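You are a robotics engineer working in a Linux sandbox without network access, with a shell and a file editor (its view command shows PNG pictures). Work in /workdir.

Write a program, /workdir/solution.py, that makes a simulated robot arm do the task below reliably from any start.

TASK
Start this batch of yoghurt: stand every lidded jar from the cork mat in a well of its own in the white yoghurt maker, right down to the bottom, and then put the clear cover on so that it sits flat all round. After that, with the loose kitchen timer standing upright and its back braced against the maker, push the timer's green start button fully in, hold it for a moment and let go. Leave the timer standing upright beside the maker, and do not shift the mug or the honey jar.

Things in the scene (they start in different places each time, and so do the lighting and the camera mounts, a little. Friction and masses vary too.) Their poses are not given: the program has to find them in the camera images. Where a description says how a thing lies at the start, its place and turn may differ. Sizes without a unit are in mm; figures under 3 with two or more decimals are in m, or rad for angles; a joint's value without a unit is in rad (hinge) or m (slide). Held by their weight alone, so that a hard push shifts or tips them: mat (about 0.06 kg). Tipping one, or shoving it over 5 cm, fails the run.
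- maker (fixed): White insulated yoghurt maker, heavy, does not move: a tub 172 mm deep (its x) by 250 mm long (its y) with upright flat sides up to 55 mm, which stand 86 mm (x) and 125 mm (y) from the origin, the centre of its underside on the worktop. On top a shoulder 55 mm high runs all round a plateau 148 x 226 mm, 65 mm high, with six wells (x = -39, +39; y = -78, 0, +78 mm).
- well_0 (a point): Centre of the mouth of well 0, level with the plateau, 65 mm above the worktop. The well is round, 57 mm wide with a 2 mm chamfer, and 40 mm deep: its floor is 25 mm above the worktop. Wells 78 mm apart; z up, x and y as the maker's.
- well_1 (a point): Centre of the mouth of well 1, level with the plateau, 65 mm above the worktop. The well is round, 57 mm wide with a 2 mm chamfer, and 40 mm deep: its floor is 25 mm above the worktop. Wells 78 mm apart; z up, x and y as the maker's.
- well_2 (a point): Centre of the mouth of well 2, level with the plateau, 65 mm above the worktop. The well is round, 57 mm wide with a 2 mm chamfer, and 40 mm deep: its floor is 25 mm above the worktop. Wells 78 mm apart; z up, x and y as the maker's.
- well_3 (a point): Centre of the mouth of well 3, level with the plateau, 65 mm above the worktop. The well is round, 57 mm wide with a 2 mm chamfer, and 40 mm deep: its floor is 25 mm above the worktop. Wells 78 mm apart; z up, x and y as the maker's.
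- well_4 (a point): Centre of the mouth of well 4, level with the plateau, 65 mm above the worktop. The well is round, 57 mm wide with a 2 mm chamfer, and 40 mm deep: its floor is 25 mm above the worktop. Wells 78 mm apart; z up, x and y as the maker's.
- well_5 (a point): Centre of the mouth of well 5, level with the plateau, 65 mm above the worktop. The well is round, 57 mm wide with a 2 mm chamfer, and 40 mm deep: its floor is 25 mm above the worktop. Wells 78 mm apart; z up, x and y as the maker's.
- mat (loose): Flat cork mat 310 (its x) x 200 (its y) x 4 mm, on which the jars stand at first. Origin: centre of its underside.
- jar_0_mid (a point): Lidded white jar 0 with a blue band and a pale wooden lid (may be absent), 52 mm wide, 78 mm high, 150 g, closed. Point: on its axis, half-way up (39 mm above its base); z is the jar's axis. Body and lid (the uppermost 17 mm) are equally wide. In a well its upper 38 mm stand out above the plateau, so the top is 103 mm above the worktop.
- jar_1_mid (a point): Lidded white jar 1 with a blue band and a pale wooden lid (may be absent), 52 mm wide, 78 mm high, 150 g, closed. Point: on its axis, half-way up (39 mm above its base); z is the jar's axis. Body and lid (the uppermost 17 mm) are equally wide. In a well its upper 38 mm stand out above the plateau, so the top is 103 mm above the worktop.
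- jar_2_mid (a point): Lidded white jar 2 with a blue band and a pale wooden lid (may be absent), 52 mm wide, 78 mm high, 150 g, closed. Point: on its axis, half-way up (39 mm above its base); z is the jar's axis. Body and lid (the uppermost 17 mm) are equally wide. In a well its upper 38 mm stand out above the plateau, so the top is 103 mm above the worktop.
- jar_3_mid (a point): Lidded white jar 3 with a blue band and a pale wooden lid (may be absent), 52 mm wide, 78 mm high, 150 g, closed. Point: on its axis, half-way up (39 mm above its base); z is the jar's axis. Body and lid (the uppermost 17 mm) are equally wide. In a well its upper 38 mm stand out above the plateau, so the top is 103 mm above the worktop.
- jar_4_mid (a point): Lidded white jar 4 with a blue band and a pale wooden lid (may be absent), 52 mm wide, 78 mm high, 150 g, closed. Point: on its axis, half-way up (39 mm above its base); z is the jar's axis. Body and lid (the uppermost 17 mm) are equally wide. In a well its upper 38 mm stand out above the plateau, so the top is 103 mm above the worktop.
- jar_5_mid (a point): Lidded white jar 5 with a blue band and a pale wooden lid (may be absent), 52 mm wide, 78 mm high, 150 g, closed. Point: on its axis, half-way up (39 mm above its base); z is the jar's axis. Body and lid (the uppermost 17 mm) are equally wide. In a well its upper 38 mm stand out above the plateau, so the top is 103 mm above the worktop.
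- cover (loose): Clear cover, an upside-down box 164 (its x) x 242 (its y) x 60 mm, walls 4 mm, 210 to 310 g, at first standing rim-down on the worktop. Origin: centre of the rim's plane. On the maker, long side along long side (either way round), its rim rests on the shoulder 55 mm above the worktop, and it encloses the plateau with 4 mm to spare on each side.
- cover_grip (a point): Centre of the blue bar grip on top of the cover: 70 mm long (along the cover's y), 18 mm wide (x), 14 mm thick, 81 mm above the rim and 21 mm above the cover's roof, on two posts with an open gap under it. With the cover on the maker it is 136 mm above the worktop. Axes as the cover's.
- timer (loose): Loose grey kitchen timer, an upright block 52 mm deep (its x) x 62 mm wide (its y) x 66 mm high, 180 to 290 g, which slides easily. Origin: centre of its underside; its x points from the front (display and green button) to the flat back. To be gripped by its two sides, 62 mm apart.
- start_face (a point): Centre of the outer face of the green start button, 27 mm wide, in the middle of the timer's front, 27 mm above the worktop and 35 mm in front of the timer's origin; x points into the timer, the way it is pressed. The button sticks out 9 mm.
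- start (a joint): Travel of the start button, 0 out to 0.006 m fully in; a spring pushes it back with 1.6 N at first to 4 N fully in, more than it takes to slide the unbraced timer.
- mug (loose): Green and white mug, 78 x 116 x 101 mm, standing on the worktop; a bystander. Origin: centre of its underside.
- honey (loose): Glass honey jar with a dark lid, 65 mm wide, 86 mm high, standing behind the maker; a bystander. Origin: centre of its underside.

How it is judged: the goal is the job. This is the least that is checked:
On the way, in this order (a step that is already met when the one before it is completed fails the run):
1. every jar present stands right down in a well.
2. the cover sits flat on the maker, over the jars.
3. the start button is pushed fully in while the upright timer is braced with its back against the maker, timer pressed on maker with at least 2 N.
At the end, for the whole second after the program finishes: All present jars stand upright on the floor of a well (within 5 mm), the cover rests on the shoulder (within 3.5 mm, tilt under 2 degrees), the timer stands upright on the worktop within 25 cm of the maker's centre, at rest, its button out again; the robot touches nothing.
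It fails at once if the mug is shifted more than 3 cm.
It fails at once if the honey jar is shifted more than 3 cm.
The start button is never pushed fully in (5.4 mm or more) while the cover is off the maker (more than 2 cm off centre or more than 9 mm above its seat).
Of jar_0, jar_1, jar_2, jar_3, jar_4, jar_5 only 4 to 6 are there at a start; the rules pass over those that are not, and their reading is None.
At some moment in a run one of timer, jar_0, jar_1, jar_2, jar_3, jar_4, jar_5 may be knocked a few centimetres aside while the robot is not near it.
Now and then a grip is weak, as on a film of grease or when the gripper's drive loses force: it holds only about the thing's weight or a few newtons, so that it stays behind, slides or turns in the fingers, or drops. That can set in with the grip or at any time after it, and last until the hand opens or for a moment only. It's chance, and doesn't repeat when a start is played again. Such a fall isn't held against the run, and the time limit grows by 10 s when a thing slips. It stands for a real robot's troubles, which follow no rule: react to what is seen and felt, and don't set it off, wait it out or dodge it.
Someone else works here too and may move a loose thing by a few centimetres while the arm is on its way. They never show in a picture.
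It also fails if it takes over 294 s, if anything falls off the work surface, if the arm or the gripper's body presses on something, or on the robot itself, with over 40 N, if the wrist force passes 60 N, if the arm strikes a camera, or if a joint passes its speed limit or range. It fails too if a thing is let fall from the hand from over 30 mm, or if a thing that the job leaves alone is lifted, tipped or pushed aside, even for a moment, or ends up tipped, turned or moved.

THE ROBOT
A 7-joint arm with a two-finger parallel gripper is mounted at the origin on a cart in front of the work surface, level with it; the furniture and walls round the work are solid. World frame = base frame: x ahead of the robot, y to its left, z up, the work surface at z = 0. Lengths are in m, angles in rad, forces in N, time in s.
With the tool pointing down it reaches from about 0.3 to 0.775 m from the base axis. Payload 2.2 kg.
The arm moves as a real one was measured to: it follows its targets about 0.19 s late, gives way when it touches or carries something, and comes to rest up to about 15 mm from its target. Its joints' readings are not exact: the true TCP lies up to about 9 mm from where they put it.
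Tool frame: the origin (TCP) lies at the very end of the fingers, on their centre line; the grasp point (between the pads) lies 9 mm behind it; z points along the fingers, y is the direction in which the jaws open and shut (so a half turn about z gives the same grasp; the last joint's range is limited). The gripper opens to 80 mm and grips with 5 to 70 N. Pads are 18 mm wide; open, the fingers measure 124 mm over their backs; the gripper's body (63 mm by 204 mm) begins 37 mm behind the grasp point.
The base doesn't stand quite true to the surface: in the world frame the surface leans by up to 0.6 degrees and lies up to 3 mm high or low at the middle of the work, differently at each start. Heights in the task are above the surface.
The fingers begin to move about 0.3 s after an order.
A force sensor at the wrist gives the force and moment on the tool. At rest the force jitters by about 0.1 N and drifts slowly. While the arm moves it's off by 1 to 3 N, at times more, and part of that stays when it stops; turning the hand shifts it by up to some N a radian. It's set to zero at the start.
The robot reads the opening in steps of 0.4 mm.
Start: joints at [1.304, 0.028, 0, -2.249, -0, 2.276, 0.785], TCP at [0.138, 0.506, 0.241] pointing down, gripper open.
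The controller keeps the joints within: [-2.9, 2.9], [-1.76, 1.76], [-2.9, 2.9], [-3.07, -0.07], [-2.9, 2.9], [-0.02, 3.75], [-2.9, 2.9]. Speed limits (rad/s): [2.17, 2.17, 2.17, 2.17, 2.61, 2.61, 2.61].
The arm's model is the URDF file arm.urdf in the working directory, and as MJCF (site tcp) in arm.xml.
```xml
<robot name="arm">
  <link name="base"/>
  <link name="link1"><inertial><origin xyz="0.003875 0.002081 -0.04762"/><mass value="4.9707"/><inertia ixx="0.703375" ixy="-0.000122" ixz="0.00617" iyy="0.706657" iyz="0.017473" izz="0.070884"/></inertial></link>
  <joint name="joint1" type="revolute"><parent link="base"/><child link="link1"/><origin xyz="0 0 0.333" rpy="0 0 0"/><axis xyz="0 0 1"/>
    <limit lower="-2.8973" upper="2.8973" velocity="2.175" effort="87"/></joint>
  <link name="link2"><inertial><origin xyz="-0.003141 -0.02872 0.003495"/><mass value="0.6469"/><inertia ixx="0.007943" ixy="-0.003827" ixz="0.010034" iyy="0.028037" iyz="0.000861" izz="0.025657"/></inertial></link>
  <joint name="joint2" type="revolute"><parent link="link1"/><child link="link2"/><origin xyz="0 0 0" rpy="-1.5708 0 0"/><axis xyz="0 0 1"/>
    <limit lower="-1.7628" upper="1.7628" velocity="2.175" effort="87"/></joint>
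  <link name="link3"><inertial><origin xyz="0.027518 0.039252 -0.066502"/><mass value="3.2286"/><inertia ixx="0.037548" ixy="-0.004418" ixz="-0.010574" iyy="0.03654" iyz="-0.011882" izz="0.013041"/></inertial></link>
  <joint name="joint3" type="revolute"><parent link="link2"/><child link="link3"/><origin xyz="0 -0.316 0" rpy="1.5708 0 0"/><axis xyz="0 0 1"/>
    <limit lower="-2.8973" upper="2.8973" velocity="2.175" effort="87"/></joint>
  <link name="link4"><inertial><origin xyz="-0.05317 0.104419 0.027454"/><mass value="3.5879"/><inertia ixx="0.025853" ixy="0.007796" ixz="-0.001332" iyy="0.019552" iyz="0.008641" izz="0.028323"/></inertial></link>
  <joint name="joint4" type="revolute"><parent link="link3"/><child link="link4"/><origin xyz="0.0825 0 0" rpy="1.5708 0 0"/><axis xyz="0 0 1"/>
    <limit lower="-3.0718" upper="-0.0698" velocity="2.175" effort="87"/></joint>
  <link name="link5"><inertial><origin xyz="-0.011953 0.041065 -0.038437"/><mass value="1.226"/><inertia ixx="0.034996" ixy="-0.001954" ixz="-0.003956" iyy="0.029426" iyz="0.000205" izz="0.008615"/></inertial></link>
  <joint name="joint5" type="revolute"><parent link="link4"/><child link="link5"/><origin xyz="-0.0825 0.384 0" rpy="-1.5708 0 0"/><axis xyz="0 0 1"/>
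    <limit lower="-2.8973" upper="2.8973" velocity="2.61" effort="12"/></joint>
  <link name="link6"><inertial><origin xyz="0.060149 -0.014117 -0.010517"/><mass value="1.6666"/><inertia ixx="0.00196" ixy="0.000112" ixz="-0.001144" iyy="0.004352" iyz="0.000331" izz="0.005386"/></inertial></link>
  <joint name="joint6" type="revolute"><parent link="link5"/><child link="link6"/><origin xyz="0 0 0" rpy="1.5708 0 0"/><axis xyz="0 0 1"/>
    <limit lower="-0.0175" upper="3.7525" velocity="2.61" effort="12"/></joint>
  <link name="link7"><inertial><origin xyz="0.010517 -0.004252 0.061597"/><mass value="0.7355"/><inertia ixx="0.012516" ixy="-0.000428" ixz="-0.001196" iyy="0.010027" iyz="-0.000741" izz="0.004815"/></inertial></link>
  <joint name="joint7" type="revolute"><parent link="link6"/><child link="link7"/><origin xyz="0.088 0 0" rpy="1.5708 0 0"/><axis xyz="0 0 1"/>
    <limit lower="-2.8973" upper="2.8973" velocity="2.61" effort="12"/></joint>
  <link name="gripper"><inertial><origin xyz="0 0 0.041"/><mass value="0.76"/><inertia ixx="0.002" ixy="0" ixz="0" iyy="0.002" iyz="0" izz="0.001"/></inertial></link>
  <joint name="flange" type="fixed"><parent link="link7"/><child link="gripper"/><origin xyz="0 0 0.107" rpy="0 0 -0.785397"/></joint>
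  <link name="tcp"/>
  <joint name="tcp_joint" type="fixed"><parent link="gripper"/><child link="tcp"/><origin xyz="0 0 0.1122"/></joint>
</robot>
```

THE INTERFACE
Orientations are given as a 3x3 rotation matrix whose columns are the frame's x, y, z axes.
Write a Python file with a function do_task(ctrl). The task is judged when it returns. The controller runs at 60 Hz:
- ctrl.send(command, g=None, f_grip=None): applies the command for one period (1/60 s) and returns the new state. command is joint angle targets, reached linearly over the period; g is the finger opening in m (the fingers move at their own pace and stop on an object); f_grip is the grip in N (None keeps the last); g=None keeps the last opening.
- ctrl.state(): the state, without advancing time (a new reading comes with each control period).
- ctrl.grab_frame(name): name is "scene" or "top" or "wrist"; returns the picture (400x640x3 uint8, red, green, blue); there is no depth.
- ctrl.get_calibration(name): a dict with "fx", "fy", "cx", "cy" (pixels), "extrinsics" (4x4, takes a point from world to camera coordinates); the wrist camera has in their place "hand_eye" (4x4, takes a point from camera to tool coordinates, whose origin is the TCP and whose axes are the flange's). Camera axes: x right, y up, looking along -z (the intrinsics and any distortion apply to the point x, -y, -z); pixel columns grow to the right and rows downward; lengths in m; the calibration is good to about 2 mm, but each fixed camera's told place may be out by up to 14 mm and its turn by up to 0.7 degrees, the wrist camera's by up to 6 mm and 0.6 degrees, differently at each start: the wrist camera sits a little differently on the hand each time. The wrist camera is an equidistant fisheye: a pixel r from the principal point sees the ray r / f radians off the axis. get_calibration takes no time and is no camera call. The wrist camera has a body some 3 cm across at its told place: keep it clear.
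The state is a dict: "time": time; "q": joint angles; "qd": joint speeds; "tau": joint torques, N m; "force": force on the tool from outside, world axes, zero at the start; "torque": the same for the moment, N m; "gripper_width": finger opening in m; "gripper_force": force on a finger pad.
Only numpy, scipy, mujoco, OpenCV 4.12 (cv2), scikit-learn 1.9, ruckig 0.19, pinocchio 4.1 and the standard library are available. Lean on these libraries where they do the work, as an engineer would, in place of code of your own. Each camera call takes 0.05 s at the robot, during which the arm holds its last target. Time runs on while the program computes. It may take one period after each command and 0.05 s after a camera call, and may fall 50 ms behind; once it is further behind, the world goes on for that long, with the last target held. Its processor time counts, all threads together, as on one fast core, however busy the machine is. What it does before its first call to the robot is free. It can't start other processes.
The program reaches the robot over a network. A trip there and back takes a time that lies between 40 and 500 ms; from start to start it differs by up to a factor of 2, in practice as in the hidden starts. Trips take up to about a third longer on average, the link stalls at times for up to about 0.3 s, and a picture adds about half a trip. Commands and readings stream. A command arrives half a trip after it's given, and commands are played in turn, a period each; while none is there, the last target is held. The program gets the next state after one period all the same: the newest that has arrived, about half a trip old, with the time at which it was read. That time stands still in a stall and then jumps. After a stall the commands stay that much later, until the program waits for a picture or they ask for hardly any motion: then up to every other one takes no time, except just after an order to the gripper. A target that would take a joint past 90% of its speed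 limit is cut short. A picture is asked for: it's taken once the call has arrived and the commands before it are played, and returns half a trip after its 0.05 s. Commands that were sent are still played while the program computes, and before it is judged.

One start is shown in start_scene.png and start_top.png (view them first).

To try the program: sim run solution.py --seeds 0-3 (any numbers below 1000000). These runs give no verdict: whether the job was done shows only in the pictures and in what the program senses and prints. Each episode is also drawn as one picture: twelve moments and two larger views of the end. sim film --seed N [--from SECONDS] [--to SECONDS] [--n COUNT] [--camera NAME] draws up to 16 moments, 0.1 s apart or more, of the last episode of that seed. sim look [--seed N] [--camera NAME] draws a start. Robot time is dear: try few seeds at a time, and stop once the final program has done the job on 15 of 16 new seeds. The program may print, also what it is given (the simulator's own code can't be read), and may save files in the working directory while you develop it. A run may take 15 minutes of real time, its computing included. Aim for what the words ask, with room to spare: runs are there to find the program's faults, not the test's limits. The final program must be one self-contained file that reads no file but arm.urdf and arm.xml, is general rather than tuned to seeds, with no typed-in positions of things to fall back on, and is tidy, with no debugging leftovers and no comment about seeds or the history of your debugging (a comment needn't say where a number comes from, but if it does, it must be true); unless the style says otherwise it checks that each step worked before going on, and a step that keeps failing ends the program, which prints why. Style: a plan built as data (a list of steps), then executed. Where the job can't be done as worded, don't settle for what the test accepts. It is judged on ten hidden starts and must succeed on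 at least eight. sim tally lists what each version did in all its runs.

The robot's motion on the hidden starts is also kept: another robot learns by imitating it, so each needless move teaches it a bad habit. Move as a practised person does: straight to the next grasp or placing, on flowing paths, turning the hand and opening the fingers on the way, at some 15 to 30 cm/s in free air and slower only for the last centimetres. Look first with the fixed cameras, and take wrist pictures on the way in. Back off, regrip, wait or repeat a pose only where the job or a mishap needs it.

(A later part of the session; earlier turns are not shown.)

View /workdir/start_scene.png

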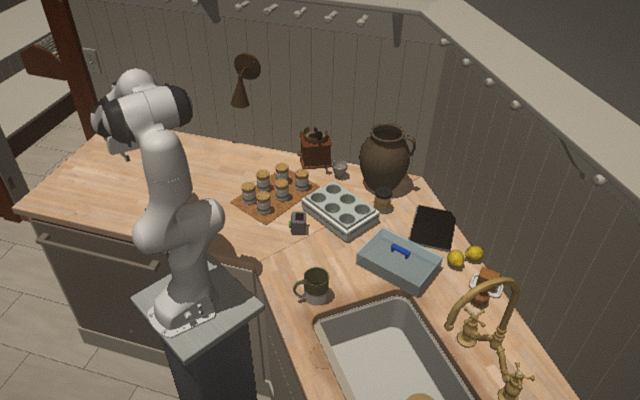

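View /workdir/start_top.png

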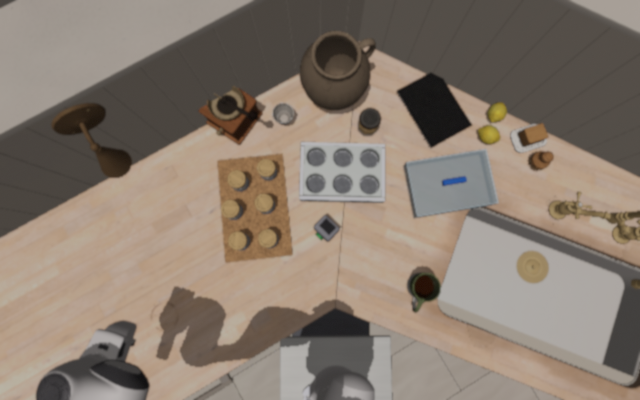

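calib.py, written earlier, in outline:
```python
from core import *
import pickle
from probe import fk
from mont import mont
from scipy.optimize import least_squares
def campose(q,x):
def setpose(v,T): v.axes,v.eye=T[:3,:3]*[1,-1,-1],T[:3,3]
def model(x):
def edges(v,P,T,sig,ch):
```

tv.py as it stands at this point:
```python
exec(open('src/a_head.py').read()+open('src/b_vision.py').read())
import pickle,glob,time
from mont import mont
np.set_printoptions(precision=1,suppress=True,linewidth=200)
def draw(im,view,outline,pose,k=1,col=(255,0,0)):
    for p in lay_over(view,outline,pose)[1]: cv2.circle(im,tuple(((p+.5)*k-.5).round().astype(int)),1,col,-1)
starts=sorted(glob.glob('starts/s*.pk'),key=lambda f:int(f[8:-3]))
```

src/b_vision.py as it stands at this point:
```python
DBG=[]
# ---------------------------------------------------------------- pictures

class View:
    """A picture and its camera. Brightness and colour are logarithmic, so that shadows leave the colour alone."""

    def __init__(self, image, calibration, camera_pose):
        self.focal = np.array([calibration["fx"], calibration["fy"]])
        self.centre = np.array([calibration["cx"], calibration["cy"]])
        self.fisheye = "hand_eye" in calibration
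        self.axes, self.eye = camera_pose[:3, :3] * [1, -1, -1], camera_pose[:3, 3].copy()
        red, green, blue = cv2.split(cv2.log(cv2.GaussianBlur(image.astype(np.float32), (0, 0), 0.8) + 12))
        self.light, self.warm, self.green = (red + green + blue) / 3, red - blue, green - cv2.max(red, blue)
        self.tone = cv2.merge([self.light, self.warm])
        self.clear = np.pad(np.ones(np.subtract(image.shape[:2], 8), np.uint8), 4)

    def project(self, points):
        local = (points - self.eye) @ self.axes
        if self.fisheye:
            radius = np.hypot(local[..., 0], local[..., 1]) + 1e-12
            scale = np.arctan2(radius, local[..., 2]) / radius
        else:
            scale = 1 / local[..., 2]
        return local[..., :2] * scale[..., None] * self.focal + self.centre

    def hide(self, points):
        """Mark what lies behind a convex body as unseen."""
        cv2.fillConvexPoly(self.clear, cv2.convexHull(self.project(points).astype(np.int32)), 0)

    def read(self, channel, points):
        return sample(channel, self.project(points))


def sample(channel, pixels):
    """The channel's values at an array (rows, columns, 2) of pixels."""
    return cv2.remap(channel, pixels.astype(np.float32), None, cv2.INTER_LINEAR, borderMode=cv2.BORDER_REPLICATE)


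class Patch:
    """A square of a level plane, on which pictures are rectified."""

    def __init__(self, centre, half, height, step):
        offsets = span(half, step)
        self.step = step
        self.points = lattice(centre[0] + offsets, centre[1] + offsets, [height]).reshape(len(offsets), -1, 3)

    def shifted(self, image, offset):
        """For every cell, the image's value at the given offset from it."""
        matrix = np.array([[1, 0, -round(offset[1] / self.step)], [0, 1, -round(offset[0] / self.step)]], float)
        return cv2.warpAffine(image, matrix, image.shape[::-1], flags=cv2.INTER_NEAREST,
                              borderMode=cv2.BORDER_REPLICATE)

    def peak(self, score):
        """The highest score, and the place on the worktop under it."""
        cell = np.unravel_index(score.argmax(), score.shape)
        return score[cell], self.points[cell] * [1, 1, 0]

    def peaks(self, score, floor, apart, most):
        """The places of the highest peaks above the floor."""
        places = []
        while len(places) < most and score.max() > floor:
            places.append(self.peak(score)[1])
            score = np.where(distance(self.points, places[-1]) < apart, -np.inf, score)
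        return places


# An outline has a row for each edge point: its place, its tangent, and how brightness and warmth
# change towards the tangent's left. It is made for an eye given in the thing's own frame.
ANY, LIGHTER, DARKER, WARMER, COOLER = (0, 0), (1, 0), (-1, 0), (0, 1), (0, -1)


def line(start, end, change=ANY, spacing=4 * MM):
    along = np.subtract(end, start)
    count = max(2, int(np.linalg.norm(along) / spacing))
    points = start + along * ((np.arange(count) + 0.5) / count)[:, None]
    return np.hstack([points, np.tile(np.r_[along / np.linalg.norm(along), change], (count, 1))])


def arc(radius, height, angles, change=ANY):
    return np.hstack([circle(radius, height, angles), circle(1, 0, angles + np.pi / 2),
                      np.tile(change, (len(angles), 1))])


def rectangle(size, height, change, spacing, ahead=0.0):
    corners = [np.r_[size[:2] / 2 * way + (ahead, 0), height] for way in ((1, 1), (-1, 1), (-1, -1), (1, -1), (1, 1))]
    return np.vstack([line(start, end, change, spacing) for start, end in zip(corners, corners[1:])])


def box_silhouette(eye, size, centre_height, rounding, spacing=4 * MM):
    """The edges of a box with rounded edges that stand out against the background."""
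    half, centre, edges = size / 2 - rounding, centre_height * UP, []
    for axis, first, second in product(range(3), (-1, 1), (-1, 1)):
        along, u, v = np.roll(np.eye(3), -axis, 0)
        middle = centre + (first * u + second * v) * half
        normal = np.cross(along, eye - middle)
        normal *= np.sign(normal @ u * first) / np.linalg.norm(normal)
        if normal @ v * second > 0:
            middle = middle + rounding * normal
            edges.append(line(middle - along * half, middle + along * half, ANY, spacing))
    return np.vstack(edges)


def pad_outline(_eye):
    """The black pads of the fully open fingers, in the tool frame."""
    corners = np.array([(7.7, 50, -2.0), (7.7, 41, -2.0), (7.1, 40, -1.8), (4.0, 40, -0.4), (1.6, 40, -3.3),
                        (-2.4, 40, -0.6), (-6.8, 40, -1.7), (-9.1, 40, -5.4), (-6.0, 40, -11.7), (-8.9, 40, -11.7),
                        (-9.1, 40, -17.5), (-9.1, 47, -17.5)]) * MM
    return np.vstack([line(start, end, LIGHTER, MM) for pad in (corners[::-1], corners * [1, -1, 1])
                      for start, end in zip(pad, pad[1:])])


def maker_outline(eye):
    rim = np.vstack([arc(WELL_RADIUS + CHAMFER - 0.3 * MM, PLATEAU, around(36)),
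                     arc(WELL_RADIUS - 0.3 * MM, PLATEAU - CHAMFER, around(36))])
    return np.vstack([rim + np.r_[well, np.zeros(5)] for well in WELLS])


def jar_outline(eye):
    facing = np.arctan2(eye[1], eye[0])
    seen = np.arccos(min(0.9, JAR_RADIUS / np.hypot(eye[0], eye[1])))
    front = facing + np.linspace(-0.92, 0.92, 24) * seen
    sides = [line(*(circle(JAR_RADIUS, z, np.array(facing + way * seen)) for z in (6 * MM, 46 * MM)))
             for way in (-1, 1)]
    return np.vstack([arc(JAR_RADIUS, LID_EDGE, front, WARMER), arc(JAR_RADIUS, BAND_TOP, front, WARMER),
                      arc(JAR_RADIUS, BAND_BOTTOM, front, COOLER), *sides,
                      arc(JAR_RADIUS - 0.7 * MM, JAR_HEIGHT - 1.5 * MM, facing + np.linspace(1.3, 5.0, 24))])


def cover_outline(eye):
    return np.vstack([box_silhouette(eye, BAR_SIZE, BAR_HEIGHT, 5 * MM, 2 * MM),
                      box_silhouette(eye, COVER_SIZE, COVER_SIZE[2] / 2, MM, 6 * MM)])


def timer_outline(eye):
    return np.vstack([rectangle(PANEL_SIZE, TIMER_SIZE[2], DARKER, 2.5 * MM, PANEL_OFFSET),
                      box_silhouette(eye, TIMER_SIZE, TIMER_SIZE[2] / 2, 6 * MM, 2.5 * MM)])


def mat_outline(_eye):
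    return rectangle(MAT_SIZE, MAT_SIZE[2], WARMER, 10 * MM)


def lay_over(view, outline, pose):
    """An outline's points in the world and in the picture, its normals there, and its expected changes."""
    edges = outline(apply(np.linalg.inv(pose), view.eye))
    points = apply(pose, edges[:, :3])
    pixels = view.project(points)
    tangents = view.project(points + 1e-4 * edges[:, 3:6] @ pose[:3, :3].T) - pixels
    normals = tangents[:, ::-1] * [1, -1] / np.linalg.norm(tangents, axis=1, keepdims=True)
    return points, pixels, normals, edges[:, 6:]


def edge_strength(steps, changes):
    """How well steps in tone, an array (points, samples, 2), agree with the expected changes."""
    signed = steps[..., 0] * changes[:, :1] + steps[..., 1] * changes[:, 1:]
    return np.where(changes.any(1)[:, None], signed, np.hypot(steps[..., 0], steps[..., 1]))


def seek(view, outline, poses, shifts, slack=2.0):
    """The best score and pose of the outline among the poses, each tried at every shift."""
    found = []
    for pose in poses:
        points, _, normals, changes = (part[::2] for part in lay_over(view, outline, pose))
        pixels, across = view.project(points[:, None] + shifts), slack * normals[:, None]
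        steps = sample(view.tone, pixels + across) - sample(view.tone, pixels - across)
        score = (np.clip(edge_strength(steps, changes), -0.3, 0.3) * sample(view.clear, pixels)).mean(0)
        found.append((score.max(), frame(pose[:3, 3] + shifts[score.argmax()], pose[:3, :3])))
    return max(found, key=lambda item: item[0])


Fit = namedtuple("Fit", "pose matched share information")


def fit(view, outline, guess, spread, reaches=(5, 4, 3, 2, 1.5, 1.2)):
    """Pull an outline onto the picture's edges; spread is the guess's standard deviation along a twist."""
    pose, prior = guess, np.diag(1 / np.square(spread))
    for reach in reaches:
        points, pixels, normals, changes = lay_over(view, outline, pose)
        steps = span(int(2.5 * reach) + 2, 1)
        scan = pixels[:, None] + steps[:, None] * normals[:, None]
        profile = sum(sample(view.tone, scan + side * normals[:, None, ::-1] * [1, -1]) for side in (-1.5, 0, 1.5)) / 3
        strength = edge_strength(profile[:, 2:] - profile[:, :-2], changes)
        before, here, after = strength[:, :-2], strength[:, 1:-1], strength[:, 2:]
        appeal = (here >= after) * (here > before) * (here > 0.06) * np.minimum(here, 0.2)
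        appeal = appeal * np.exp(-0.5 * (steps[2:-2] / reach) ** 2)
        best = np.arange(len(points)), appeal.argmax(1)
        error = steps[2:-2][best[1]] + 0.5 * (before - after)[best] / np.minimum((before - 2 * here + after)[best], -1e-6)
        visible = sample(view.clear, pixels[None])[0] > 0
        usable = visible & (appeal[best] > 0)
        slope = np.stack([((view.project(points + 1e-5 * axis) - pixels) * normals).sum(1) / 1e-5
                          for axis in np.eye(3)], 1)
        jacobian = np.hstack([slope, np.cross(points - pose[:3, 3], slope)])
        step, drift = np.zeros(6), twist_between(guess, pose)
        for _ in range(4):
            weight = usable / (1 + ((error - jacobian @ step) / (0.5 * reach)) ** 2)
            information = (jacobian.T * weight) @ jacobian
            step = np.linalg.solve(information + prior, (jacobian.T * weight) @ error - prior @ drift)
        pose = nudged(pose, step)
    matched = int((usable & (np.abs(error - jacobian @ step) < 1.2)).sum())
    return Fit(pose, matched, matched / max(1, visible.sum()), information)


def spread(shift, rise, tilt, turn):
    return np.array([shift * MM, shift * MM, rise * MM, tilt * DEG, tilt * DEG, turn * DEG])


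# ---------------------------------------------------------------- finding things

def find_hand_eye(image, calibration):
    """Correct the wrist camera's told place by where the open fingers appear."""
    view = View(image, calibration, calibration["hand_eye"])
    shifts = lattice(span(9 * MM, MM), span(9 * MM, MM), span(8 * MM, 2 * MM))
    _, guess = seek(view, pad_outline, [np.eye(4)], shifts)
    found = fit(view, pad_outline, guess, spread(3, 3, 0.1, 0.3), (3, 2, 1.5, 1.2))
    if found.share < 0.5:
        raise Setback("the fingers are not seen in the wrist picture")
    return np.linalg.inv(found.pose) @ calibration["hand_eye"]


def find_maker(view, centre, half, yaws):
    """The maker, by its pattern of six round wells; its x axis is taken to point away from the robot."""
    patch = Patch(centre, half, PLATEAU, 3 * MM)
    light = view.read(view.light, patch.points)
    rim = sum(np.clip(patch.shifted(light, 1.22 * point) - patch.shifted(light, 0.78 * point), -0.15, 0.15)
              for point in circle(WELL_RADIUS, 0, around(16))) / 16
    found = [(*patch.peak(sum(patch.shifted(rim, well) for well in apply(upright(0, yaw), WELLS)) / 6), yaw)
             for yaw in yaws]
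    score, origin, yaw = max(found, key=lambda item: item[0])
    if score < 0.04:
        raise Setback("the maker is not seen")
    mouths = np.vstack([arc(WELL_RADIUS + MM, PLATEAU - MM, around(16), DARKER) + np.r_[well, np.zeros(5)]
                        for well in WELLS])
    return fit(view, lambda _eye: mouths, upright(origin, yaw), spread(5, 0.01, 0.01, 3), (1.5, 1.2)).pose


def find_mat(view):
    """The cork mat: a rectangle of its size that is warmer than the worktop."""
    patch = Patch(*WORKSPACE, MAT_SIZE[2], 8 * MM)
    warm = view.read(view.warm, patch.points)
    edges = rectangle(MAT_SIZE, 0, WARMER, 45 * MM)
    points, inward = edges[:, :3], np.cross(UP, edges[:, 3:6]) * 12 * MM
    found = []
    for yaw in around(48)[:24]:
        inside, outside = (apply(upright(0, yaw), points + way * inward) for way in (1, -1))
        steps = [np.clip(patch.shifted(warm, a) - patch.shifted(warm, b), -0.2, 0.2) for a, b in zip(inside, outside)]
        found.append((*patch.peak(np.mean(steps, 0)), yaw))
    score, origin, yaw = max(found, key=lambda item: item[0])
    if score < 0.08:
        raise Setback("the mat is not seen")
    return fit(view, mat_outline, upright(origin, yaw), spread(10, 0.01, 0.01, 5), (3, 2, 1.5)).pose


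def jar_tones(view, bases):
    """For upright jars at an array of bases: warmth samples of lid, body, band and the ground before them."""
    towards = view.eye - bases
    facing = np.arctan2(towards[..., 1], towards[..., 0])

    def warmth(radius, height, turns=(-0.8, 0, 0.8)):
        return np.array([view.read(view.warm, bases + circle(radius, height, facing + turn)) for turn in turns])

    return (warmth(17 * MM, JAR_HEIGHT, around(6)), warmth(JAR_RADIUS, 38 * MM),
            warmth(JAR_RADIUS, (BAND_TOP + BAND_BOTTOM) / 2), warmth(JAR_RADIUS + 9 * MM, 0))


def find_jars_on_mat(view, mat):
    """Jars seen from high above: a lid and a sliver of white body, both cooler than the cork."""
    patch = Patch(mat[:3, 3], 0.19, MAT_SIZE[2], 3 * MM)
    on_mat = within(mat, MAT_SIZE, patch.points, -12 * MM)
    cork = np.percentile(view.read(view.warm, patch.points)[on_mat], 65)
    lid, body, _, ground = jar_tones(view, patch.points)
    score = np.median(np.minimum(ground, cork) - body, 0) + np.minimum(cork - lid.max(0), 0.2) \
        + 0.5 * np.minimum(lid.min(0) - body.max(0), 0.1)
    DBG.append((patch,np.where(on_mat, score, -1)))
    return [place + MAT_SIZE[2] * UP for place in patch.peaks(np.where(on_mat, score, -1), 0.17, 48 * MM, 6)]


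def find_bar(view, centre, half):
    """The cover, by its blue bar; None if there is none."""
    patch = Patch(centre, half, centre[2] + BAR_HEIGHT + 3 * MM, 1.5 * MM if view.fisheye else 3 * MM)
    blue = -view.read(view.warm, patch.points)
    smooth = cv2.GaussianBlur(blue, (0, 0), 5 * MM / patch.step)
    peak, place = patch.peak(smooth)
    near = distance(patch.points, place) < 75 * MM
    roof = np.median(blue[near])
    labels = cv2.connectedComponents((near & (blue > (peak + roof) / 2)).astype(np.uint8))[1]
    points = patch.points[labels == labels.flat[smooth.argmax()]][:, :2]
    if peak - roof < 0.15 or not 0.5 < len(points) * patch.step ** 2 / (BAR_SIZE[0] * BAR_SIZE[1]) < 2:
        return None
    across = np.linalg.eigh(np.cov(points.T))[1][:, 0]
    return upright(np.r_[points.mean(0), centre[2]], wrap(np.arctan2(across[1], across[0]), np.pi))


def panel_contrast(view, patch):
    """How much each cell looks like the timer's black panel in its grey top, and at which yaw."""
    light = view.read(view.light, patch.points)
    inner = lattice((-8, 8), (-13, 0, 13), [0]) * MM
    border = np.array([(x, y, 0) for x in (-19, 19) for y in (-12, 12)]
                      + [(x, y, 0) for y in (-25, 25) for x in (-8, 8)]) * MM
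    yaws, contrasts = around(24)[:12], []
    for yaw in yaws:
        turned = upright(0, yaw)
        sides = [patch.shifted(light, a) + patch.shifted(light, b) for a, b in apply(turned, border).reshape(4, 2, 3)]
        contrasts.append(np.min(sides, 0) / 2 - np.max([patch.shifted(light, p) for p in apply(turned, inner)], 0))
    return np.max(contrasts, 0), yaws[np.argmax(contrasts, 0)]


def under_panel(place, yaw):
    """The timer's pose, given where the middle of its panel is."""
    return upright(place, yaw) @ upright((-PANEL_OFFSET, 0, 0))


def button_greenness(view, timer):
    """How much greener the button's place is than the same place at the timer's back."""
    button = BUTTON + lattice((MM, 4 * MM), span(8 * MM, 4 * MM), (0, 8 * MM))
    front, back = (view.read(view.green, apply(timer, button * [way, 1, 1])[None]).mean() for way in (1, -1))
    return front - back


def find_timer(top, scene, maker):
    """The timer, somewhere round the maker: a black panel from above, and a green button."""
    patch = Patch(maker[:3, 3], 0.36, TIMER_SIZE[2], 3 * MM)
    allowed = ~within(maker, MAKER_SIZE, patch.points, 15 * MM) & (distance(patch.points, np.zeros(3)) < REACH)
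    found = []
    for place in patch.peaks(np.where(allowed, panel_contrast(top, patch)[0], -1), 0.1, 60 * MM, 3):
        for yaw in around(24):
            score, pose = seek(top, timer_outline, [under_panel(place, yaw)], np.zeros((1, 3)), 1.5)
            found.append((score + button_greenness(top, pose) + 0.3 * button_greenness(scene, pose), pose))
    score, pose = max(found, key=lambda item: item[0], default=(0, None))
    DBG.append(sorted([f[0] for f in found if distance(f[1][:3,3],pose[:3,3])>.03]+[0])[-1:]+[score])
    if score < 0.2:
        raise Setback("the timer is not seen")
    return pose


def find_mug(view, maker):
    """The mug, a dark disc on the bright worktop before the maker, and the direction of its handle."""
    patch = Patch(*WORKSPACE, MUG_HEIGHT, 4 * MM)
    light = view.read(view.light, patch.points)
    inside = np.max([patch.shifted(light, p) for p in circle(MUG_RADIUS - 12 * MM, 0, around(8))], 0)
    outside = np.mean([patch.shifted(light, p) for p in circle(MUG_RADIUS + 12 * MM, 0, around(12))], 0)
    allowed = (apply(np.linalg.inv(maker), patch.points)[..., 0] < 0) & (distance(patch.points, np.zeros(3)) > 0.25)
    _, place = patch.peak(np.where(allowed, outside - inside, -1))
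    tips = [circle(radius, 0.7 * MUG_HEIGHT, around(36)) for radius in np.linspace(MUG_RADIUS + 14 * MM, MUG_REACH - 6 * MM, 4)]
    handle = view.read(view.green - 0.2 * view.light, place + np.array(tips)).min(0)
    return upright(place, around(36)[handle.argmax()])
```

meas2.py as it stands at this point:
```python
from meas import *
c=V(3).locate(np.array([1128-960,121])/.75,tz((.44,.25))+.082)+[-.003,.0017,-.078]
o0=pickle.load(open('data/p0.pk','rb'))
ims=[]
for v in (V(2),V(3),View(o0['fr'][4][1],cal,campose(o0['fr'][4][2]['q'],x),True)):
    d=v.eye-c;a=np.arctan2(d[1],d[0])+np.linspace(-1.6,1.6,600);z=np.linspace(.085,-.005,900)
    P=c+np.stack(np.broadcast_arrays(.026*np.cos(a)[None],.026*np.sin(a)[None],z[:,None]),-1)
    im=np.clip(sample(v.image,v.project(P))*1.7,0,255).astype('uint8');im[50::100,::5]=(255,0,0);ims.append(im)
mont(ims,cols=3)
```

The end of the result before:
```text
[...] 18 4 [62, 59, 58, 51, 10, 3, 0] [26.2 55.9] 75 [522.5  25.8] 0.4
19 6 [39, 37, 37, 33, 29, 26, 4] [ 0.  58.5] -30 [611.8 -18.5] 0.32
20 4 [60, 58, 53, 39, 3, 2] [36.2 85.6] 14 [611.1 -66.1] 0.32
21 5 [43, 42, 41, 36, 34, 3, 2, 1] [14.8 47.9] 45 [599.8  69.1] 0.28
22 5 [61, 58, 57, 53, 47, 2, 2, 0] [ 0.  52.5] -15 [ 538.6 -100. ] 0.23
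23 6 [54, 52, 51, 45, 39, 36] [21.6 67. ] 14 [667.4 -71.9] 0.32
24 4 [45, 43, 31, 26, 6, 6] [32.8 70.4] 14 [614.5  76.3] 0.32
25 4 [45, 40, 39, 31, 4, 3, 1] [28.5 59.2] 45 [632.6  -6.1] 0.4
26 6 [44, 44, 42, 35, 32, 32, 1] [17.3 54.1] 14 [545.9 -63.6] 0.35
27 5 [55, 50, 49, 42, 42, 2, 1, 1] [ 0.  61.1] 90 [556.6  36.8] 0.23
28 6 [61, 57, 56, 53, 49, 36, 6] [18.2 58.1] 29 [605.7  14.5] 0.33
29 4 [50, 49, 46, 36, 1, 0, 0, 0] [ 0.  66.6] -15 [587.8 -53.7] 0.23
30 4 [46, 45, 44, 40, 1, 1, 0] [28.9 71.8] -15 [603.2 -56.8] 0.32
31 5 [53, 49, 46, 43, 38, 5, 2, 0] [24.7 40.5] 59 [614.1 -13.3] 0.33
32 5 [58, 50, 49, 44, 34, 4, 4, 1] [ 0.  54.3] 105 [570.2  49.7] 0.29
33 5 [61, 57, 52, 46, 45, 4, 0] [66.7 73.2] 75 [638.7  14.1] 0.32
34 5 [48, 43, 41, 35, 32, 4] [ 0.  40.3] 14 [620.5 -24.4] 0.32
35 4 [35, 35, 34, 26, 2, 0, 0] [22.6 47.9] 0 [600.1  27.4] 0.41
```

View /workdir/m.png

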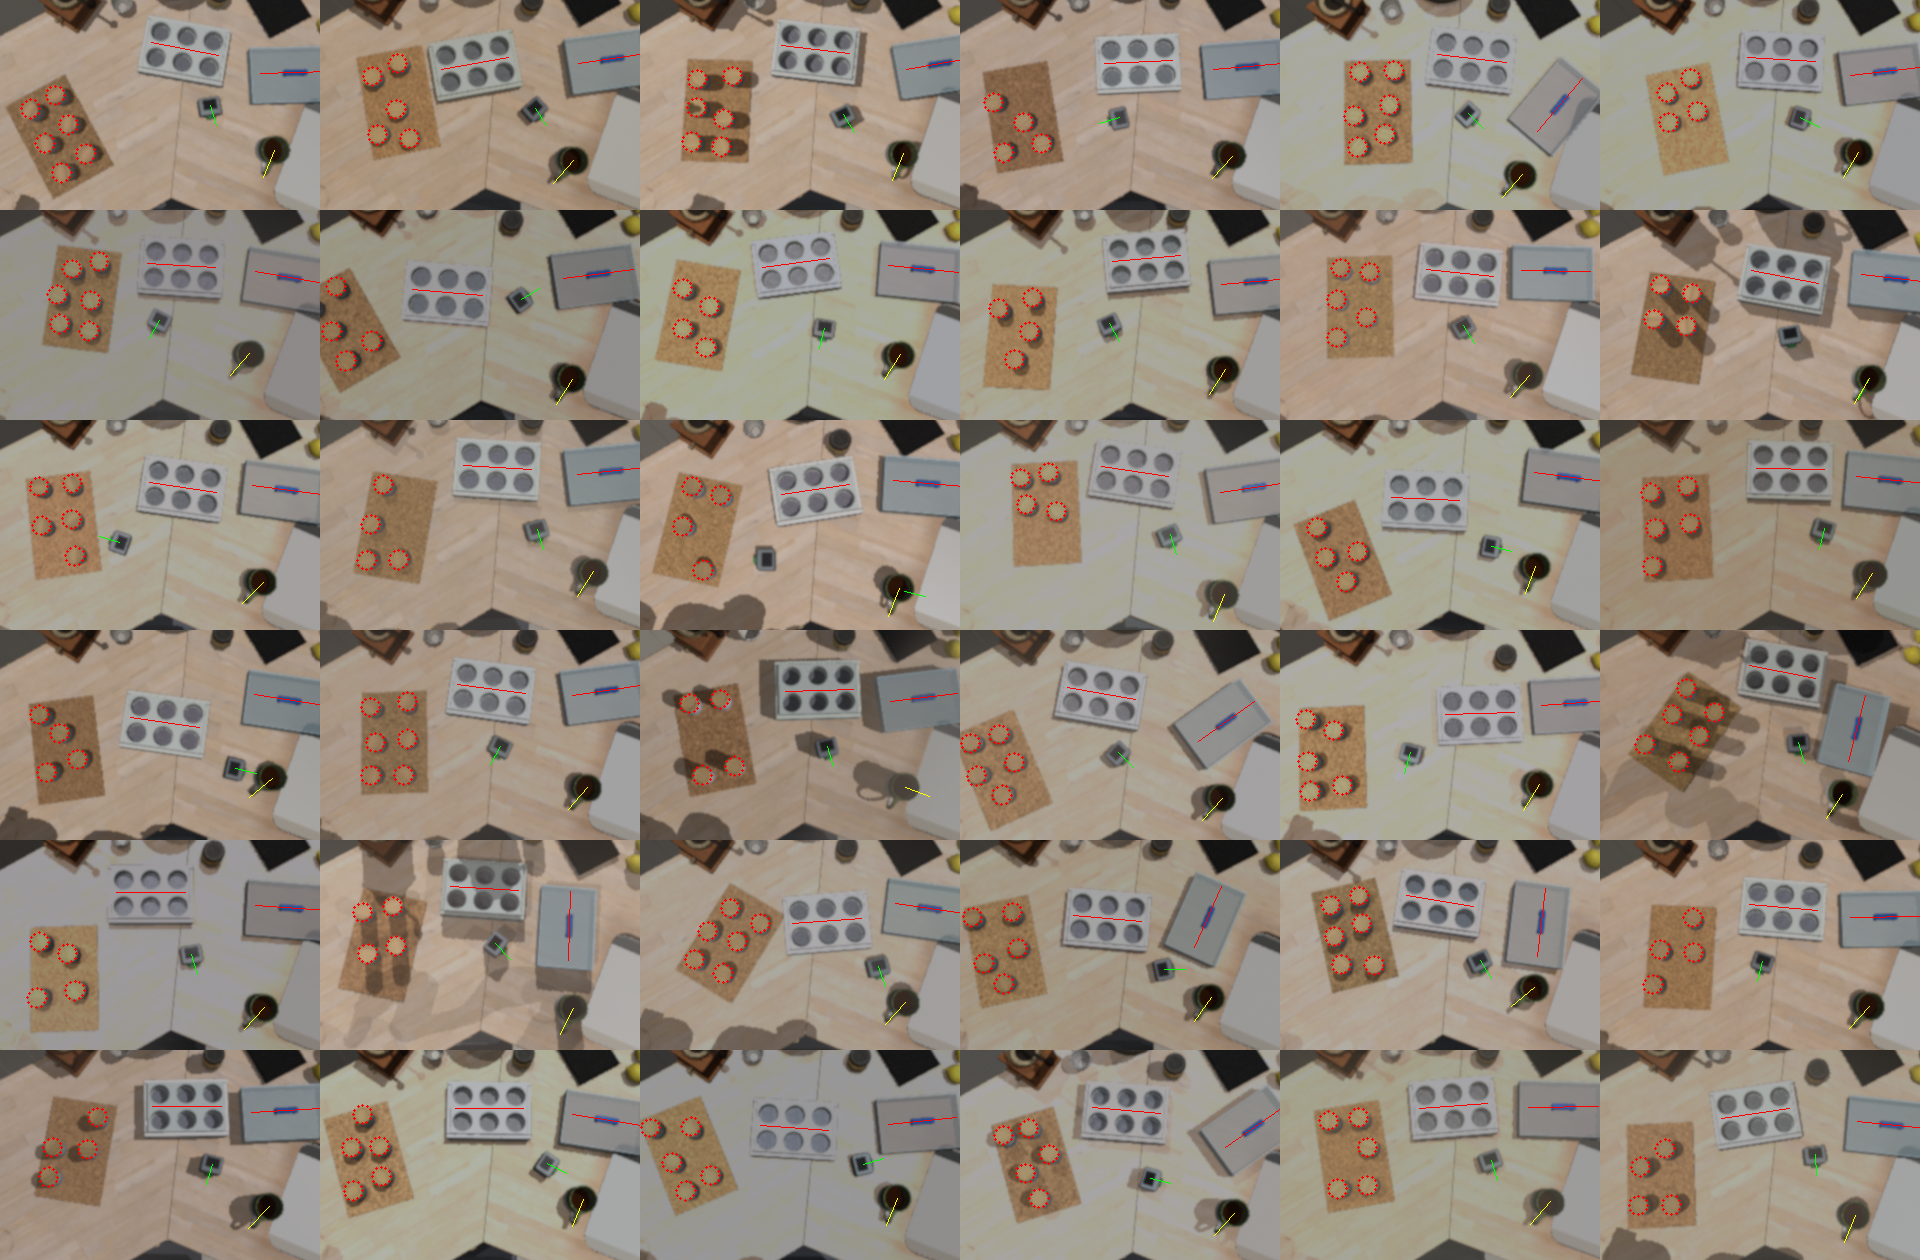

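```bash
cd /workdir; python - <<'E'
s=open('src/b_vision.py').read()
s=s.replace("def find_timer(top, scene, maker):","def find_timer(top, scene, maker, mug):")
s=s.replace('''(distance(patch.points, np.zeros(3)) < REACH)
''','''(distance(patch.points, np.zeros(3)) < REACH) \\
        & (distance(patch.points, mug[:3, 3]) > MUG_RADIUS + 25 * MM)
''')
s=s.replace("    DBG.append(sorted([f[0] for f in found if distance(f[1][:3,3],pose[:3,3])>.03]+[0])[-1:]+[score])\n","").replace("    DBG.append((patch,np.where(on_mat, score, -1)))\n","").replace("DBG=[]\n","")
s+='''

def measure_jars(view, centre, half):
    """The poses of the upright jars that a wrist picture shows round a place and at its level."""
    patch = Patch(centre, half, centre[2], 3 * MM)
    lid, body, band, _ = jar_tones(view, patch.points)
    score = np.minimum(np.median(lid, 0) - body.max(0), 2 * np.median(body - band, 0))
    places = patch.peaks(score * view.read(view.clear, patch.points + LID_EDGE * UP), 0.12, 45 * MM, 5)
    shifts = lattice(span(6 * MM, MM), span(6 * MM, MM), span(6 * MM, 3 * MM))
    jars = []
    for place in places:
        _, guess = seek(view, jar_outline, [upright(place + centre[2] * UP)], shifts, 1.5)
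        found = fit(view, jar_outline, guess, spread(5, 4, 1, 1), (3, 2, 1.5, 1.2))
        DBG(('jar',found.pose[:3,3]*1000,found.matched,round(found.share,2),int(100*score[distance(patch.points,place)<.001].max())))
        if found.matched > 40 and found.share > 0.5:
            jars.append(found.pose)
    return jars


def measure_cover(view, centre, half):
    """The cover's pose from a wrist picture, or None."""
    guess = find_bar(view, centre, half)
    if guess is None:
        return None
    turned = [guess @ upright(0, turn) for turn in span(4 * DEG, 2 * DEG)]
    _, guess = seek(view, cover_outline, turned, lattice(*[span(6 * MM, 2 * MM)] * 3), 2.5)
    found = fit(view, cover_outline, guess, spread(5, 5, 1.5, 3))
    DBG(('cover',found.pose[:3,3]*1000,Rotation.from_matrix(found.pose[:3,:3]).as_rotvec()/DEG,found.matched,round(found.share,2)))
    return found.pose if found.share > 0.45 else None


def measure_timer(view, centre, half):
    """The upright timer's pose from a wrist picture, or None."""
    patch = Patch(centre, half, centre[2] + TIMER_SIZE[2], 2 * MM)
    contrast, yaws = panel_contrast(view, patch)
    unhidden = cv2.erode(view.read(view.clear, patch.points), np.ones((13, 13)))
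    contrast = cv2.blur(contrast, (3, 3)) * unhidden
    place, yaw = patch.peak(contrast)[1] + centre[2] * UP, yaws.flat[contrast.argmax()]
    shifts = lattice(span(6 * MM, 1.5 * MM), span(6 * MM, 1.5 * MM), span(4 * MM, 4 * MM))
    fits = []
    for way in (0, np.pi):
        turned = [under_panel(place, yaw + way + turn) for turn in span(18 * DEG, 6 * DEG)]
        fits.append(fit(view, timer_outline, seek(view, timer_outline, turned, shifts)[1], spread(5, 4, 1, 6)))
    found = max(fits, key=lambda item: item.share + button_greenness(view, item.pose))
    DBG(('timer',found.pose[:3,3]*1000,round(heading(found.pose)/DEG,1),[(round(f.share,2),round(button_greenness(view,f.pose),2)) for f in fits]))
    return found.pose if found.share > 0.6 else None


def DBG(x): print(*x)
'''
open('src/b_vision.py','w').write(s)
E
cat > t5.py <<'E'
from tv import *
import calib as cb
x=np.load('x0.npy');F=cb.o['fr']+pickle.load(open('data/p0.pk','rb'))['fr'][3:9]
def V(i):
    v=View(F[i][1],cb.cal,cb.campose(F[i][2]['q'],x));v.clear[295:]=0;return v
ims=[];k=1.5
R=[]
for i,fn,ol,c in [(1,measure_jars,jar_outline,(.43,.3,.007)),(2,measure_jars,jar_outline,(.44,.3,.007)),(3,measure_jars,jar_outline,(.42,.27,.007)),(22,measure_jars,jar_outline,(.42,.27,.007)),(23,measure_jars,jar_outline,(.42,.27,.007)),(14,measure_cover,cover_outline,(.58,-.35,.002)),(15,measure_cover,cover_outline,(.58,-.35,.002))]+[(i,measure_timer,timer_outline,(.5,-.1,.003)) for i in(16,17,18,19,24,6,8)]:
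    v=V(i);t=time.time();r=fn(v,np.array(c),.1);print(i,round(time.time()-t,3));im=cv2.resize(np.clip(F[i][1]*1.4,0,255).astype('uint8'),None,fx=k,fy=k)
    for p in (r if isinstance(r,list) else [r]):
        if p is not None: draw(im,v,ol,p,k)
        if ol is jar_outline:R.append((v,p))
    ims.append(im[:480,160:800])
mont(ims[:7]+ims[7:12],cols=3)
E
python t5.py
```

View /workdir/m.png

```text
jar [522.33 330.66   6.99] 91 0.78 45
jar [355.96 239.27   3.82] 98 0.84 39
jar [381.53 355.4    3.15] 90 0.78 14
jar [440.   289.19   0.74] 82 0.71 13
1 0.041
jar [380.32 355.63   8.32] 98 0.88 46
jar [439.62 292.55   8.79] 94 0.89 32
jar [522.09 330.91   6.96] 83 0.76 22
2 0.032
jar [380.32 356.59   7.9 ] 91 0.92 47
3 0.015
jar [379.73 356.44   4.16] 104 0.9 45
jar [355.69 240.3    4.98] 106 0.91 43
22 0.025
jar [380.73 355.95   9.73] 87 0.88 47
23 0.014
cover [ 589.26 -350.21   -0.2 ] [ 0.25 -0.15  1.81] 126 0.96
14 0.04
cover [ 588.32 -350.46   -0.38] [0.34 0.1  1.75] 168 0.94
15 0.052
timer [ 493.46 -108.97    0.9 ] 9.0 [(np.float64(0.99), np.float32(0.09)), (np.float64(0.57), np.float32(-0.12))]
16 0.067
timer [ 498.91 -104.4    -1.47] 27.3 [(np.float64(0.35), np.float32(0.13)), (np.float64(0.37), np.float32(-0.14))]
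17 0.066
timer [ 494.49 -108.3     0.3 ] 8.9 [(np.float64(1.0), np.float32(0.63)), (np.float64(0.2), np.float32(-0.14))]
18 0.057
timer [ 494.96 -108.09    1.82] 9.4 [(np.float64(0.97), np.float32(0.57)), (np.float64(0.75), np.float32(-0.43))]
19 0.066
timer [ 492.79 -109.06   -0.19] 9.1 [(np.float64(1.0), np.float32(-0.0)), (np.float64(0.79), np.float32(0.0))]
24 0.066
timer [ 492.5  -108.49    0.27] 9.0 [(np.float64(1.0), np.float32(-0.04)), (np.float64(0.52), np.float32(0.01))]
6 0.066
timer [ 493.41 -108.99    0.16] 8.7 [(np.float64(1.0), np.float32(0.09)), (np.float64(0.81), np.float32(-0.08))]
8 0.066
```

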